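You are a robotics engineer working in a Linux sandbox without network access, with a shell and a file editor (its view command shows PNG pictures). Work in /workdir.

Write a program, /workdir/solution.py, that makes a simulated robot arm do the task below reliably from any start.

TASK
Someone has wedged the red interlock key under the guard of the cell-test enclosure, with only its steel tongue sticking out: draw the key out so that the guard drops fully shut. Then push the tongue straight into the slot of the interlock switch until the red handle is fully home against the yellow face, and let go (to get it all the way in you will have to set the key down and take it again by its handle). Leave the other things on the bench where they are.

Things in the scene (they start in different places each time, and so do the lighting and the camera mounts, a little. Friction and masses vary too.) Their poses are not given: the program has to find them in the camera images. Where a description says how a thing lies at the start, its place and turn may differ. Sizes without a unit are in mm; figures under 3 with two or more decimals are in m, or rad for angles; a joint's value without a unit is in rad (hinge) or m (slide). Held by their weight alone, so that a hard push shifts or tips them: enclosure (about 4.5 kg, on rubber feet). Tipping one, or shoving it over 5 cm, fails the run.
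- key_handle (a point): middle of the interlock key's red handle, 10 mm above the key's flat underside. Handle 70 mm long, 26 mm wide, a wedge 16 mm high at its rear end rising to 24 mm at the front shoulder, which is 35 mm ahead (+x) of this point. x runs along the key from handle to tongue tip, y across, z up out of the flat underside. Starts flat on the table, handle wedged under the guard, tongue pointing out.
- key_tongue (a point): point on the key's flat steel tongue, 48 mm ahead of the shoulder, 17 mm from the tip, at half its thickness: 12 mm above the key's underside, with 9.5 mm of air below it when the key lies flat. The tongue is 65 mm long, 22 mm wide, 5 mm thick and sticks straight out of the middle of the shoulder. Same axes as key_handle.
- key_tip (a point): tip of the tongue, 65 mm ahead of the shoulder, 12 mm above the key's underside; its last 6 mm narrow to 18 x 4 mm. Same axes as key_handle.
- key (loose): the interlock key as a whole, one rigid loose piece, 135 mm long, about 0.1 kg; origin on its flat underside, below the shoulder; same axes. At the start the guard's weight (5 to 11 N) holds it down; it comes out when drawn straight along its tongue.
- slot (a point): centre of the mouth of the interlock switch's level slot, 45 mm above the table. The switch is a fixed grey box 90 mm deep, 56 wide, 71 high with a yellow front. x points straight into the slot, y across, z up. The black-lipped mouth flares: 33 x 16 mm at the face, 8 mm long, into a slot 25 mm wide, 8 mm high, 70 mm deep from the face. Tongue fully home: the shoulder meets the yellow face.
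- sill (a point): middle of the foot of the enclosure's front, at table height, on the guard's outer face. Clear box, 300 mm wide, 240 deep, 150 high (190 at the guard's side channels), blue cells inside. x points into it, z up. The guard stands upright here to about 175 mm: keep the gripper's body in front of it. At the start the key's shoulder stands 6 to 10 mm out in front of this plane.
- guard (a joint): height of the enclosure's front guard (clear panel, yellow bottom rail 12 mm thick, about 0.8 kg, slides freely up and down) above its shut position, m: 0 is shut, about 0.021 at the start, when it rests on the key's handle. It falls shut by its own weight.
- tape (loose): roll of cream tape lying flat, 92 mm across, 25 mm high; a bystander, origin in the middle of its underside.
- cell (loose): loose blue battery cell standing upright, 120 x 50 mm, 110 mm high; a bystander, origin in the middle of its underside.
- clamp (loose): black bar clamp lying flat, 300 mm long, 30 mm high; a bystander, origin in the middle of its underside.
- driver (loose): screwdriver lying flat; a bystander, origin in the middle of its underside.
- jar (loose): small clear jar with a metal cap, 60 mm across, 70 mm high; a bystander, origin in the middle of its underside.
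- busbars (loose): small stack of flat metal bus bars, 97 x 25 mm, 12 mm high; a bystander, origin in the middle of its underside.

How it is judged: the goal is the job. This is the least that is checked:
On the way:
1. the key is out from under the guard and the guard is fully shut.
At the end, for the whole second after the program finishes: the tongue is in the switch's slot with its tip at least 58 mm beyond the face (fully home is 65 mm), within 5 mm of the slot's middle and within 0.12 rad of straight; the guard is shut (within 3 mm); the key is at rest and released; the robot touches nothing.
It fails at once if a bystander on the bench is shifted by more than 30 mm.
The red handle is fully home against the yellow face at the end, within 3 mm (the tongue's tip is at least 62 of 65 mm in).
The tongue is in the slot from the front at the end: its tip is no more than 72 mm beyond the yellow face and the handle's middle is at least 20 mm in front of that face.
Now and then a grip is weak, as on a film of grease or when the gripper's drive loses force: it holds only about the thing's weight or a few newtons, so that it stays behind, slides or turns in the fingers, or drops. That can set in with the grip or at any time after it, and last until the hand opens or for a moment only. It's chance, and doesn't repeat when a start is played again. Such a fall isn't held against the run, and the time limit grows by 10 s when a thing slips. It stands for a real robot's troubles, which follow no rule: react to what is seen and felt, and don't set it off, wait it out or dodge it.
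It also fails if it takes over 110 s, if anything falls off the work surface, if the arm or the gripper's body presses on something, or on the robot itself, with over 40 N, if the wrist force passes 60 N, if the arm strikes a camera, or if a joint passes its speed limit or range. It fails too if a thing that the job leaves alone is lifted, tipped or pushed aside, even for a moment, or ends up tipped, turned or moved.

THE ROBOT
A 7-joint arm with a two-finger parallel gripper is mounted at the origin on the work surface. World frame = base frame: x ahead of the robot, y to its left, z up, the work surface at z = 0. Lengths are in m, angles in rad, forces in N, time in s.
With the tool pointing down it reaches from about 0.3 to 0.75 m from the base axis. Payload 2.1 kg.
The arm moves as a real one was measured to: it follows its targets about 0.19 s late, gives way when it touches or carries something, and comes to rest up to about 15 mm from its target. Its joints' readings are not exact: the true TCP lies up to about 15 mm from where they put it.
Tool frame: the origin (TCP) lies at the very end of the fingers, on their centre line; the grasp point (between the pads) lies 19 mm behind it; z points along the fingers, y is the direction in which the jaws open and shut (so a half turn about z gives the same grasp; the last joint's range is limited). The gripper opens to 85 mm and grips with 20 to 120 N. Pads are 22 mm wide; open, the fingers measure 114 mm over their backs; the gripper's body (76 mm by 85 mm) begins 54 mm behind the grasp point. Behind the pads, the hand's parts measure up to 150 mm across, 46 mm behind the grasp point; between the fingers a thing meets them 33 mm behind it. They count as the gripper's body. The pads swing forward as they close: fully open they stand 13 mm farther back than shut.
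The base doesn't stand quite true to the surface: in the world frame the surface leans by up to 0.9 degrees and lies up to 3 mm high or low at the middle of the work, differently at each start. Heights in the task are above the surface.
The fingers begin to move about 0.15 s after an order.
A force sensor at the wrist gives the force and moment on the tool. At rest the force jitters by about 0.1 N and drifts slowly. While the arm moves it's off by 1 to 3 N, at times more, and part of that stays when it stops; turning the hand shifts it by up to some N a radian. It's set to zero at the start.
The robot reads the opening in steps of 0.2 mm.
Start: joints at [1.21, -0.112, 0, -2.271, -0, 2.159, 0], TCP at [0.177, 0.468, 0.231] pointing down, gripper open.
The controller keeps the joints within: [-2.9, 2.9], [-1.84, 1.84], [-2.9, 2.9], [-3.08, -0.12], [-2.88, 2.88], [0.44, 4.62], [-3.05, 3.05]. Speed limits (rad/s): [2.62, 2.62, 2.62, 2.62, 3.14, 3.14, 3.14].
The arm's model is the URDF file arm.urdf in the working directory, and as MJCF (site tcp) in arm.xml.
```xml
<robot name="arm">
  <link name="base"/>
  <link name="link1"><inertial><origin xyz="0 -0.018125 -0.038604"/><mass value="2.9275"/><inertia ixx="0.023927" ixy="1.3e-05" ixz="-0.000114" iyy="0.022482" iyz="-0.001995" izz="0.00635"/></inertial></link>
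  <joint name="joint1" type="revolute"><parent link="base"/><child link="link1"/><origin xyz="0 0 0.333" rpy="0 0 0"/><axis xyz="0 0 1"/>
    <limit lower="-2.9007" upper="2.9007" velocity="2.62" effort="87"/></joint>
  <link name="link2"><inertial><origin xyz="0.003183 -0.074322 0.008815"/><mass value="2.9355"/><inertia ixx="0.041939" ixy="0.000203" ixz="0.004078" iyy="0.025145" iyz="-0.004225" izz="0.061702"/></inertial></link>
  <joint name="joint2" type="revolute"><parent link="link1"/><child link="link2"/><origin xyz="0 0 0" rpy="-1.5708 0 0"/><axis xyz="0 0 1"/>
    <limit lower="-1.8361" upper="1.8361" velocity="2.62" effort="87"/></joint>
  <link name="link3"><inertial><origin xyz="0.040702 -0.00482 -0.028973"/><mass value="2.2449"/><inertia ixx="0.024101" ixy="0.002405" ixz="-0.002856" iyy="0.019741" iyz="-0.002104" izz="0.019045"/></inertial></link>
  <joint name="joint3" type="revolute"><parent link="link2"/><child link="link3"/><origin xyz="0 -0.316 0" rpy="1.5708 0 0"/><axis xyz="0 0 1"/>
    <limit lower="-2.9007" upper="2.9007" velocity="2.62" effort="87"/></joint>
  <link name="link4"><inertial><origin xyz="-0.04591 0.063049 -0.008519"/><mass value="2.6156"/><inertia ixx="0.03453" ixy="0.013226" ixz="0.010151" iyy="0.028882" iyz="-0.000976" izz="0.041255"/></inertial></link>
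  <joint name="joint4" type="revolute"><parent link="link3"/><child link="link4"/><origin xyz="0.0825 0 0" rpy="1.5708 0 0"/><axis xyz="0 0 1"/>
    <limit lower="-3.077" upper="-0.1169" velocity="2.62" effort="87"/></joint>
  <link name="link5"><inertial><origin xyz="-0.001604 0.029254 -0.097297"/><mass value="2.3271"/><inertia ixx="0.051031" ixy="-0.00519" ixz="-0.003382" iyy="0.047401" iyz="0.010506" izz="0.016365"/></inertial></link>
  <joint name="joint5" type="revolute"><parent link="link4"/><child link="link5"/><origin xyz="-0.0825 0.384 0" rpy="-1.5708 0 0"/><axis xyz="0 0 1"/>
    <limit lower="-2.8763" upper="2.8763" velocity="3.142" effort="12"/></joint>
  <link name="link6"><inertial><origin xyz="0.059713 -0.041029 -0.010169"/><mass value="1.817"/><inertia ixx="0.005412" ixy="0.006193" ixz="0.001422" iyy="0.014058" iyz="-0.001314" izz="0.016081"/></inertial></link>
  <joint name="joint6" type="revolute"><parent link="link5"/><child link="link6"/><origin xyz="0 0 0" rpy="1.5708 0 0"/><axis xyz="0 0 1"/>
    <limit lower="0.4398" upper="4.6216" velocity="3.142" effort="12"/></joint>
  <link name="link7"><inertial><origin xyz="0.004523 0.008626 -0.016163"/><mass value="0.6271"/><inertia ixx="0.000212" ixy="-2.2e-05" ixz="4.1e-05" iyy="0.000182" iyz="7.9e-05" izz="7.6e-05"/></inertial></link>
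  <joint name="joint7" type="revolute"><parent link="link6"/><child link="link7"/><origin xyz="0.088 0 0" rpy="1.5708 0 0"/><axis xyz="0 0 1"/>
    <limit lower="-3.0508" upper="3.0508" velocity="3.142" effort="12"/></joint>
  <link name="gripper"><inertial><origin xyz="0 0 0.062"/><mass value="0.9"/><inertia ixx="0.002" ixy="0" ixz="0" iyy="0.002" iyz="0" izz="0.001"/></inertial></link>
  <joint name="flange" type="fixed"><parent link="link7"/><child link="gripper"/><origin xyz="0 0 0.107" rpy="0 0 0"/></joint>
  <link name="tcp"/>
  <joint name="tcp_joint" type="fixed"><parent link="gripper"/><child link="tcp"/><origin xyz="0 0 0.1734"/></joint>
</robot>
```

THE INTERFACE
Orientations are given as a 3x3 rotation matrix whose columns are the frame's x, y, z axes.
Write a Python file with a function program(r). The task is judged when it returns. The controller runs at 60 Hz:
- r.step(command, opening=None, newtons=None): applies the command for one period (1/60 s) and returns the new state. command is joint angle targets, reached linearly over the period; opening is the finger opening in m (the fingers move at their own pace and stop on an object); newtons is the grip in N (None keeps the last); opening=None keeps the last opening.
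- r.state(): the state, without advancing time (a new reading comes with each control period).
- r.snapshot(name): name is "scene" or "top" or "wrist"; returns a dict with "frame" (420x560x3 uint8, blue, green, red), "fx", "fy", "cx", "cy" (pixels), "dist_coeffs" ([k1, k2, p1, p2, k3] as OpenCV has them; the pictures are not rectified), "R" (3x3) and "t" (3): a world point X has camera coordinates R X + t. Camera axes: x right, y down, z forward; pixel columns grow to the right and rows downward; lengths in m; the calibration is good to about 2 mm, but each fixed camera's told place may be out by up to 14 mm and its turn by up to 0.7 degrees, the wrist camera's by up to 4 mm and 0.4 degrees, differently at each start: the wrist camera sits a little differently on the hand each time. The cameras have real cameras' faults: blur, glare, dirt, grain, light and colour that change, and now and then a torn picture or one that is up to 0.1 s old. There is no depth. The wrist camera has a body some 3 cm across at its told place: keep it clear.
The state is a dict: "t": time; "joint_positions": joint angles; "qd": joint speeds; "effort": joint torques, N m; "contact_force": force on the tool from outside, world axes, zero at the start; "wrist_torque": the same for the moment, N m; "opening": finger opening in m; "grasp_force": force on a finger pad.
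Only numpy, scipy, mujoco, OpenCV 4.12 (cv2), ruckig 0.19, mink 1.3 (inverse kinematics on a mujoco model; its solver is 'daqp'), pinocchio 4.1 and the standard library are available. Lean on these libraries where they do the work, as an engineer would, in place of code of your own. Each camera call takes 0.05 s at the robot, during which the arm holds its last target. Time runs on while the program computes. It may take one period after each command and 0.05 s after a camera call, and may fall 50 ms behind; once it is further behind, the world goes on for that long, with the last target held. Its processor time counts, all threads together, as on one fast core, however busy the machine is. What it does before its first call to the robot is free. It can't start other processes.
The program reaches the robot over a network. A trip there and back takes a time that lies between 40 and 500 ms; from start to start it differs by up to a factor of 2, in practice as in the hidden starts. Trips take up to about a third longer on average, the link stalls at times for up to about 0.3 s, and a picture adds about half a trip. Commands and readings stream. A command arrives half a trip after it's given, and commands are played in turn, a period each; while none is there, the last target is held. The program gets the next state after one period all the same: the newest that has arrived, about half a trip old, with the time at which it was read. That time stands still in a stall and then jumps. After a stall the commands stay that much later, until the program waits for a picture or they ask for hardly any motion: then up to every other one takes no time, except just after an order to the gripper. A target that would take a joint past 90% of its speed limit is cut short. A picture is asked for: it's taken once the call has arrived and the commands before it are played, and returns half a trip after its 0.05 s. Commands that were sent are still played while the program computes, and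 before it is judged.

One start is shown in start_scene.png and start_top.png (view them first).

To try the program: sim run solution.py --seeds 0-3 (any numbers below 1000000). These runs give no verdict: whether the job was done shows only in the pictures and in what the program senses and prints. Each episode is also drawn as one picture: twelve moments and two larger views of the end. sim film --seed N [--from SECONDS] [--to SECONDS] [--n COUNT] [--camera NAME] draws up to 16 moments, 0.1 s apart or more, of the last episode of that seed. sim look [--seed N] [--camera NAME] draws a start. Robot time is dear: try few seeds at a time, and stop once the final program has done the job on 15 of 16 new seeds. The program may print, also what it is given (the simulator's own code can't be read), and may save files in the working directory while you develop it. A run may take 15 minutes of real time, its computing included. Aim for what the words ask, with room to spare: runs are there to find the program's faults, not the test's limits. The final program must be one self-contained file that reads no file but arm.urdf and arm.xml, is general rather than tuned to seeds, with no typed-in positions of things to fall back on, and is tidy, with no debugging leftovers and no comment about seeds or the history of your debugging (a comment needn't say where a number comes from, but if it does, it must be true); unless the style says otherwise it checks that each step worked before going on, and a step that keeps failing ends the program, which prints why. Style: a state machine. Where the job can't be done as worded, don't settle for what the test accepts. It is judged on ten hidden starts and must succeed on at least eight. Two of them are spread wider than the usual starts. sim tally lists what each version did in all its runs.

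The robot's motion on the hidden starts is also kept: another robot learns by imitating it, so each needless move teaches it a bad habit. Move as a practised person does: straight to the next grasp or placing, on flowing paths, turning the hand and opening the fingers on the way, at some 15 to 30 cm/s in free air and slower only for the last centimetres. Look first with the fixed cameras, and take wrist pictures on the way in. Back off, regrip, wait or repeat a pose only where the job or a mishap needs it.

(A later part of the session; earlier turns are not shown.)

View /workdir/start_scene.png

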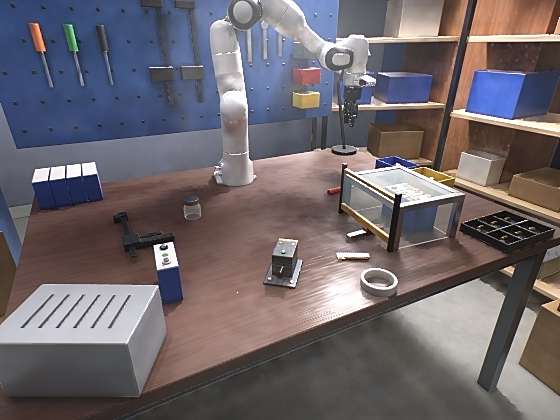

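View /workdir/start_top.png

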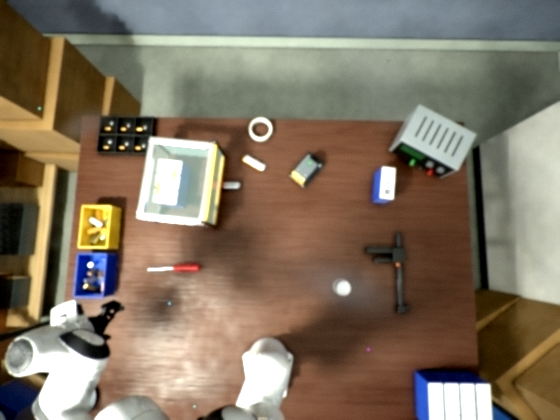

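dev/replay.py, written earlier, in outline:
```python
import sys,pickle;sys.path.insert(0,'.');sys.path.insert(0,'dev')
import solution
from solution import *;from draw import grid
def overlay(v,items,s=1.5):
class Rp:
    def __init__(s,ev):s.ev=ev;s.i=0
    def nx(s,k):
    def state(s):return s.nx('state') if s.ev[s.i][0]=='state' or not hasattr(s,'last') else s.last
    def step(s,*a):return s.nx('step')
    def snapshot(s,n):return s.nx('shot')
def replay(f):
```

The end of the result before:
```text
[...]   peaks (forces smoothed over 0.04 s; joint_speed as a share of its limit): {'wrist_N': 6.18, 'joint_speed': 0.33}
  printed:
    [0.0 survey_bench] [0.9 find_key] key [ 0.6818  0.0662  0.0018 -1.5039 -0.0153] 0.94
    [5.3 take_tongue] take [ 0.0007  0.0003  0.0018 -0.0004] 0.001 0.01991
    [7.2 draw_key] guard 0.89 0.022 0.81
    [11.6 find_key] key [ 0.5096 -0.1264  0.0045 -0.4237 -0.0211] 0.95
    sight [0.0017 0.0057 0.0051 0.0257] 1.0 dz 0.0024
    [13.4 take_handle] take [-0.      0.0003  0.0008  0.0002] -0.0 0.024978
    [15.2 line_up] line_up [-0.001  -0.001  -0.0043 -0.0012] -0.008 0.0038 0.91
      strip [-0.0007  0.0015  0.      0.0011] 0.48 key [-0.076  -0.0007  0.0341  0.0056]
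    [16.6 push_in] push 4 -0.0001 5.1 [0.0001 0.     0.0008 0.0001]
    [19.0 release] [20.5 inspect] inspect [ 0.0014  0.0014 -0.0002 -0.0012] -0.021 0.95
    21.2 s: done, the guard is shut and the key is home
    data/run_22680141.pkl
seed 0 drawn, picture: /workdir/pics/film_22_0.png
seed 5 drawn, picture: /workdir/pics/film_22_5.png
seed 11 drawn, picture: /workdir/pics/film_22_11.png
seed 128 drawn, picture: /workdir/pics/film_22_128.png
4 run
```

```bash
cd /workdir; python dev/replay.py data/run_22677117.pkl data/run_22680141.pkl data/run_22692141.pkl | grep -e peak; python - <<'E'
import cv2,numpy as np
cv2.imwrite('pics/e.png',np.vstack([np.hstack([cv2.imread(f'pics/film_22_{s}.png')[675:] for s in p]) for p in((0,5),(11,128))]))
E
```

View /workdir/pics/z.png

View /workdir/pics/e.png

```text
peak [-14.4062  -2.379   24.8535] 16.6583 take_handle
peak [-9.6259  1.8601 27.1086] 15.2167 take_handle
peak [-7.5414  6.4664 37.903 ] 22.2083 take_handle
```

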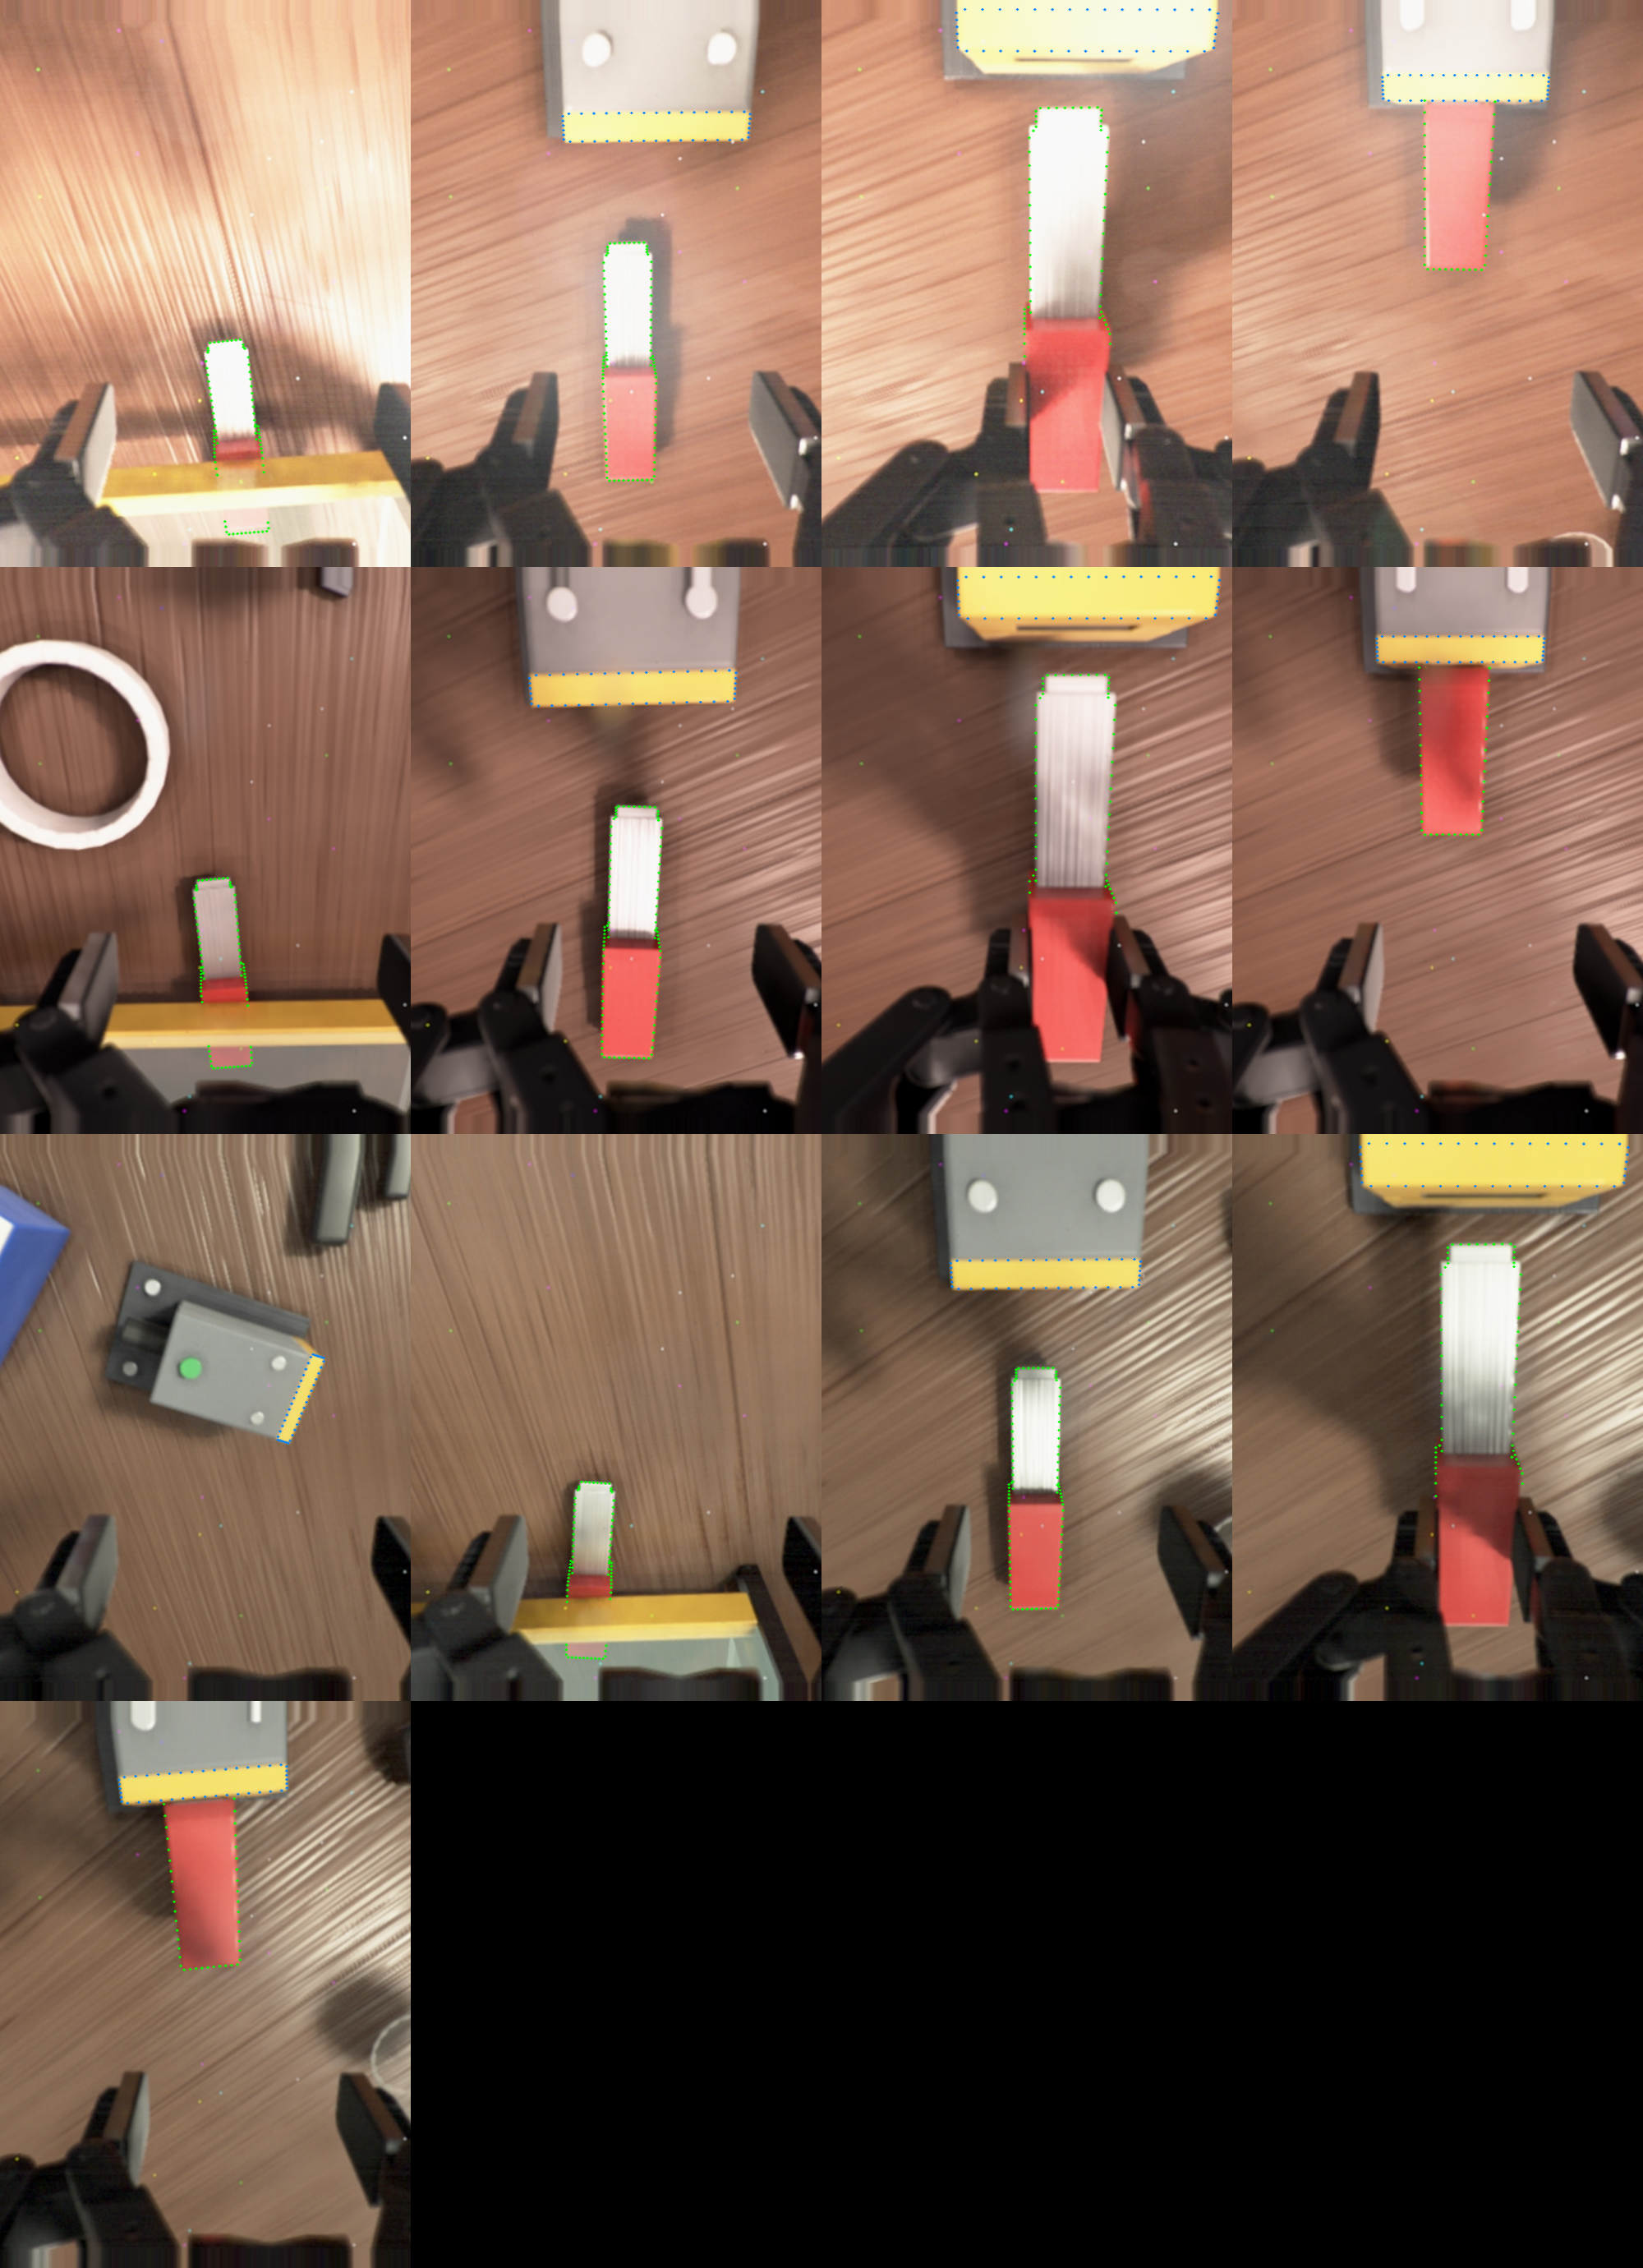

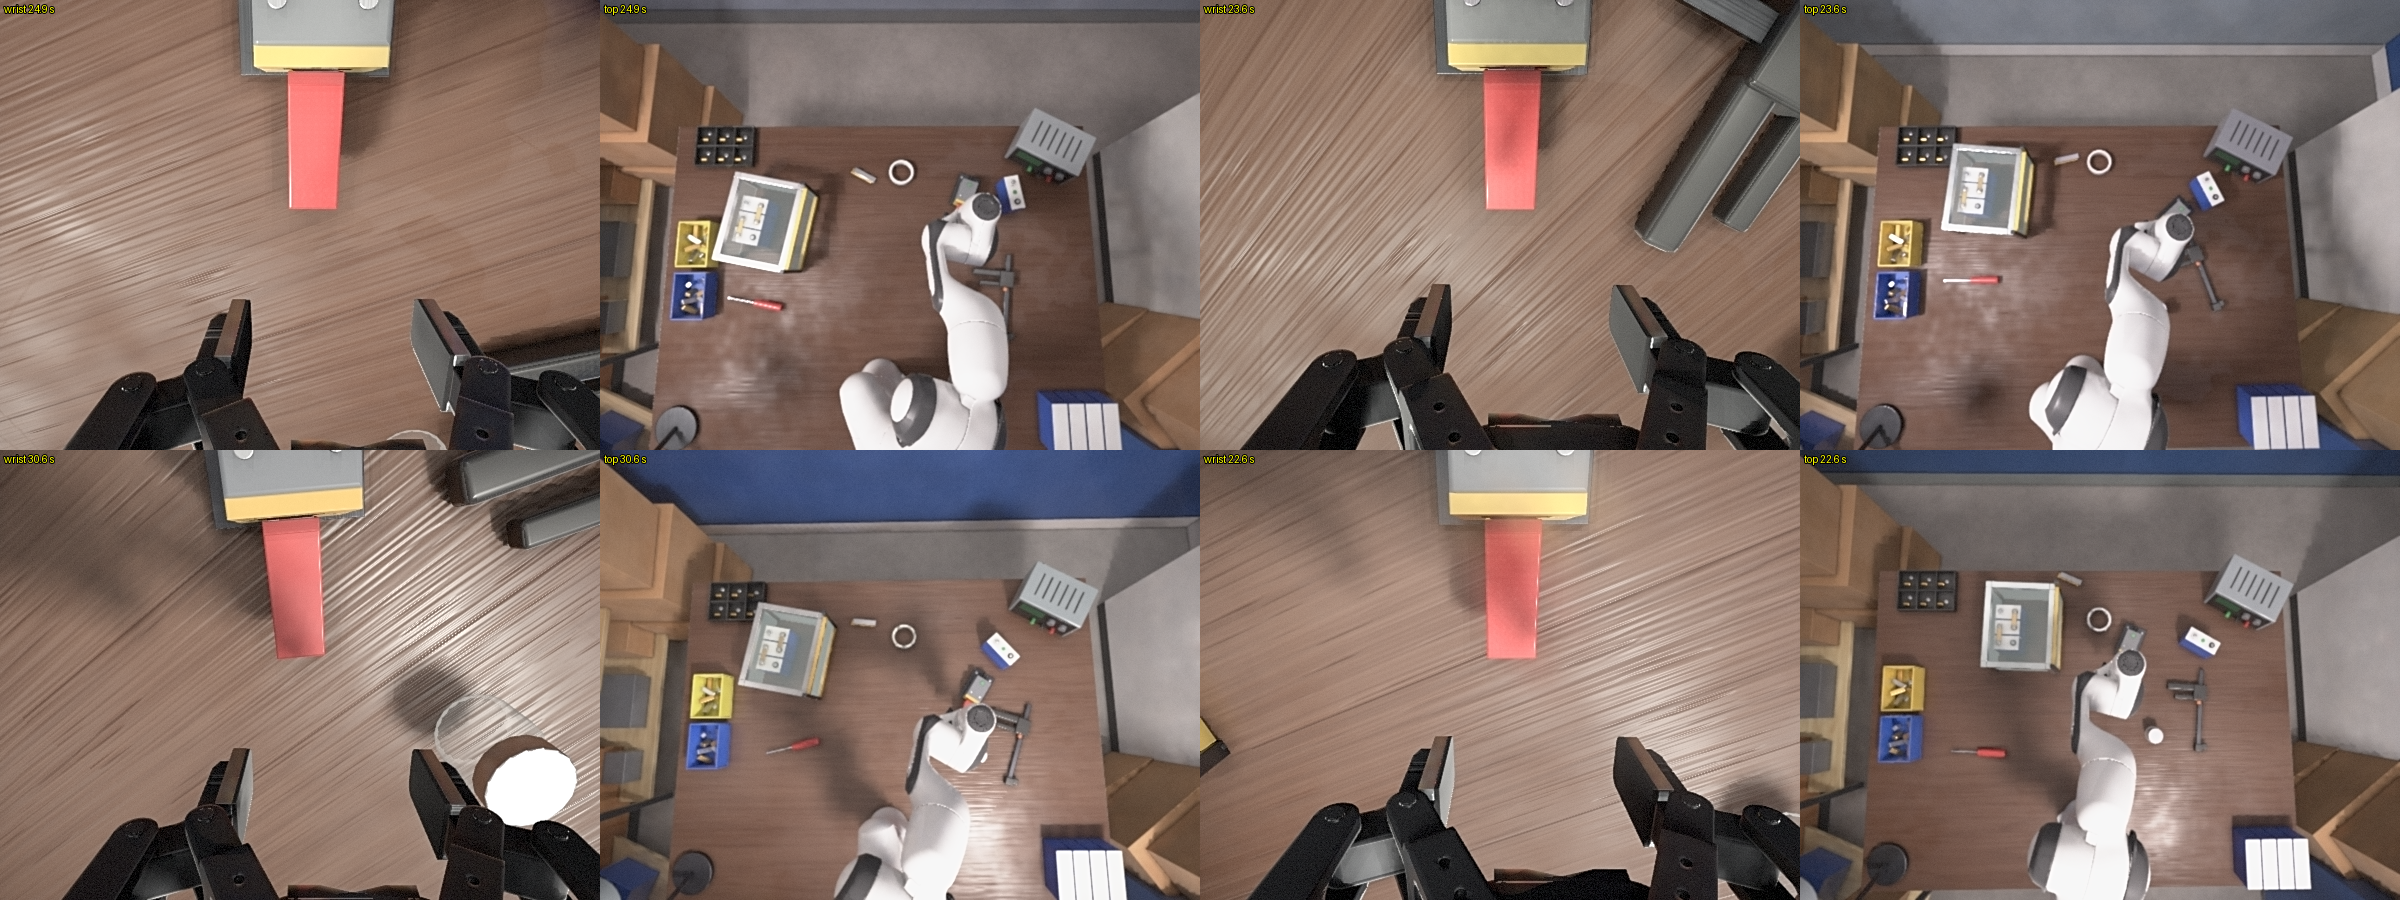

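```bash
cd /workdir; cat > dev/t9.py <<'E'
from replay import *
import io,contextlib
for f in 'data/run_22677117.pkl data/run_22676977.pkl data/run_22680141.pkl data/run_22692141.pkl'.split():
    log,shots,ev=pickle.load(open(f,'rb'))
    calls=[];of=View.fit
    def fit(v,shape,pose,spread,screens=(),density=3):
        r=of(v,shape,pose,spread,screens,density);calls.append((v,shape,r[0]));return r
    View.fit=fit
    with contextlib.redirect_stdout(io.StringIO()):program(Rp(ev))
    View.fit=of
    def edge(v,pose,x,z,col,sgn,half=.007):
        P=np.array([(x,y,z) for y in np.linspace(-half,half,9)]);px=v.project(P@rotation(pose).T+pose[:3]);p2=v.project((P+(.001*sgn,0,0))@rotation(pose).T+pose[:3])
        n=p2-px;l=np.linalg.norm(n,axis=1);w,k=v.edges(px,n/l[:,None],np.full(9,col),8);return (x*1e3+sgn*np.median(w/l)).round(1)
    i=[n for n,c in enumerate(calls) if c[1] is KEY][-1];v,_,k=calls[i];s=calls[i+1][2]
    k=moved(v.at_height(KEY,k,s[2]),pitch=0)
    out=['lying',edge(v,k,.065,.014,STEEL,1),edge(v,k,-.07,.016,RED,-1)]
    v,_,k=[c for c in calls if c[1] is HELD_KEY][-1];out+=['held',edge(v,k,.065,.014,STEEL,1),edge(v,k,-.07,.016,RED,-1,.005)]
    v,_,s=[c for c in calls if c[1] is STRIP][-1];k=moved(s,up=.033);out+=['home',edge(v,k,0,.024,RED,1),edge(v,k,-.07,.016,RED,-1),offset(k,np.r_[v.eye,0,0])[:3]]
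    print(*out)
E
cd /workdir; python dev/t9.py
```

```text
lying 65.0 -67.6 held 65.0 -65.2 home 0.4 -67.6 [-0.007   0.0104  0.2081]
lying 65.1 -68.2 held 65.0 -68.0 home -1.3 -68.4 [-0.008   0.0075  0.2075]
lying 64.9 -67.7 held 65.0 -65.9 home -0.0 -68.4 [-0.0085  0.0081  0.2077]
lying 64.4 -66.8 held 65.1 -64.3 home -1.1 -67.4 [-0.0072  0.0126  0.2064]
```

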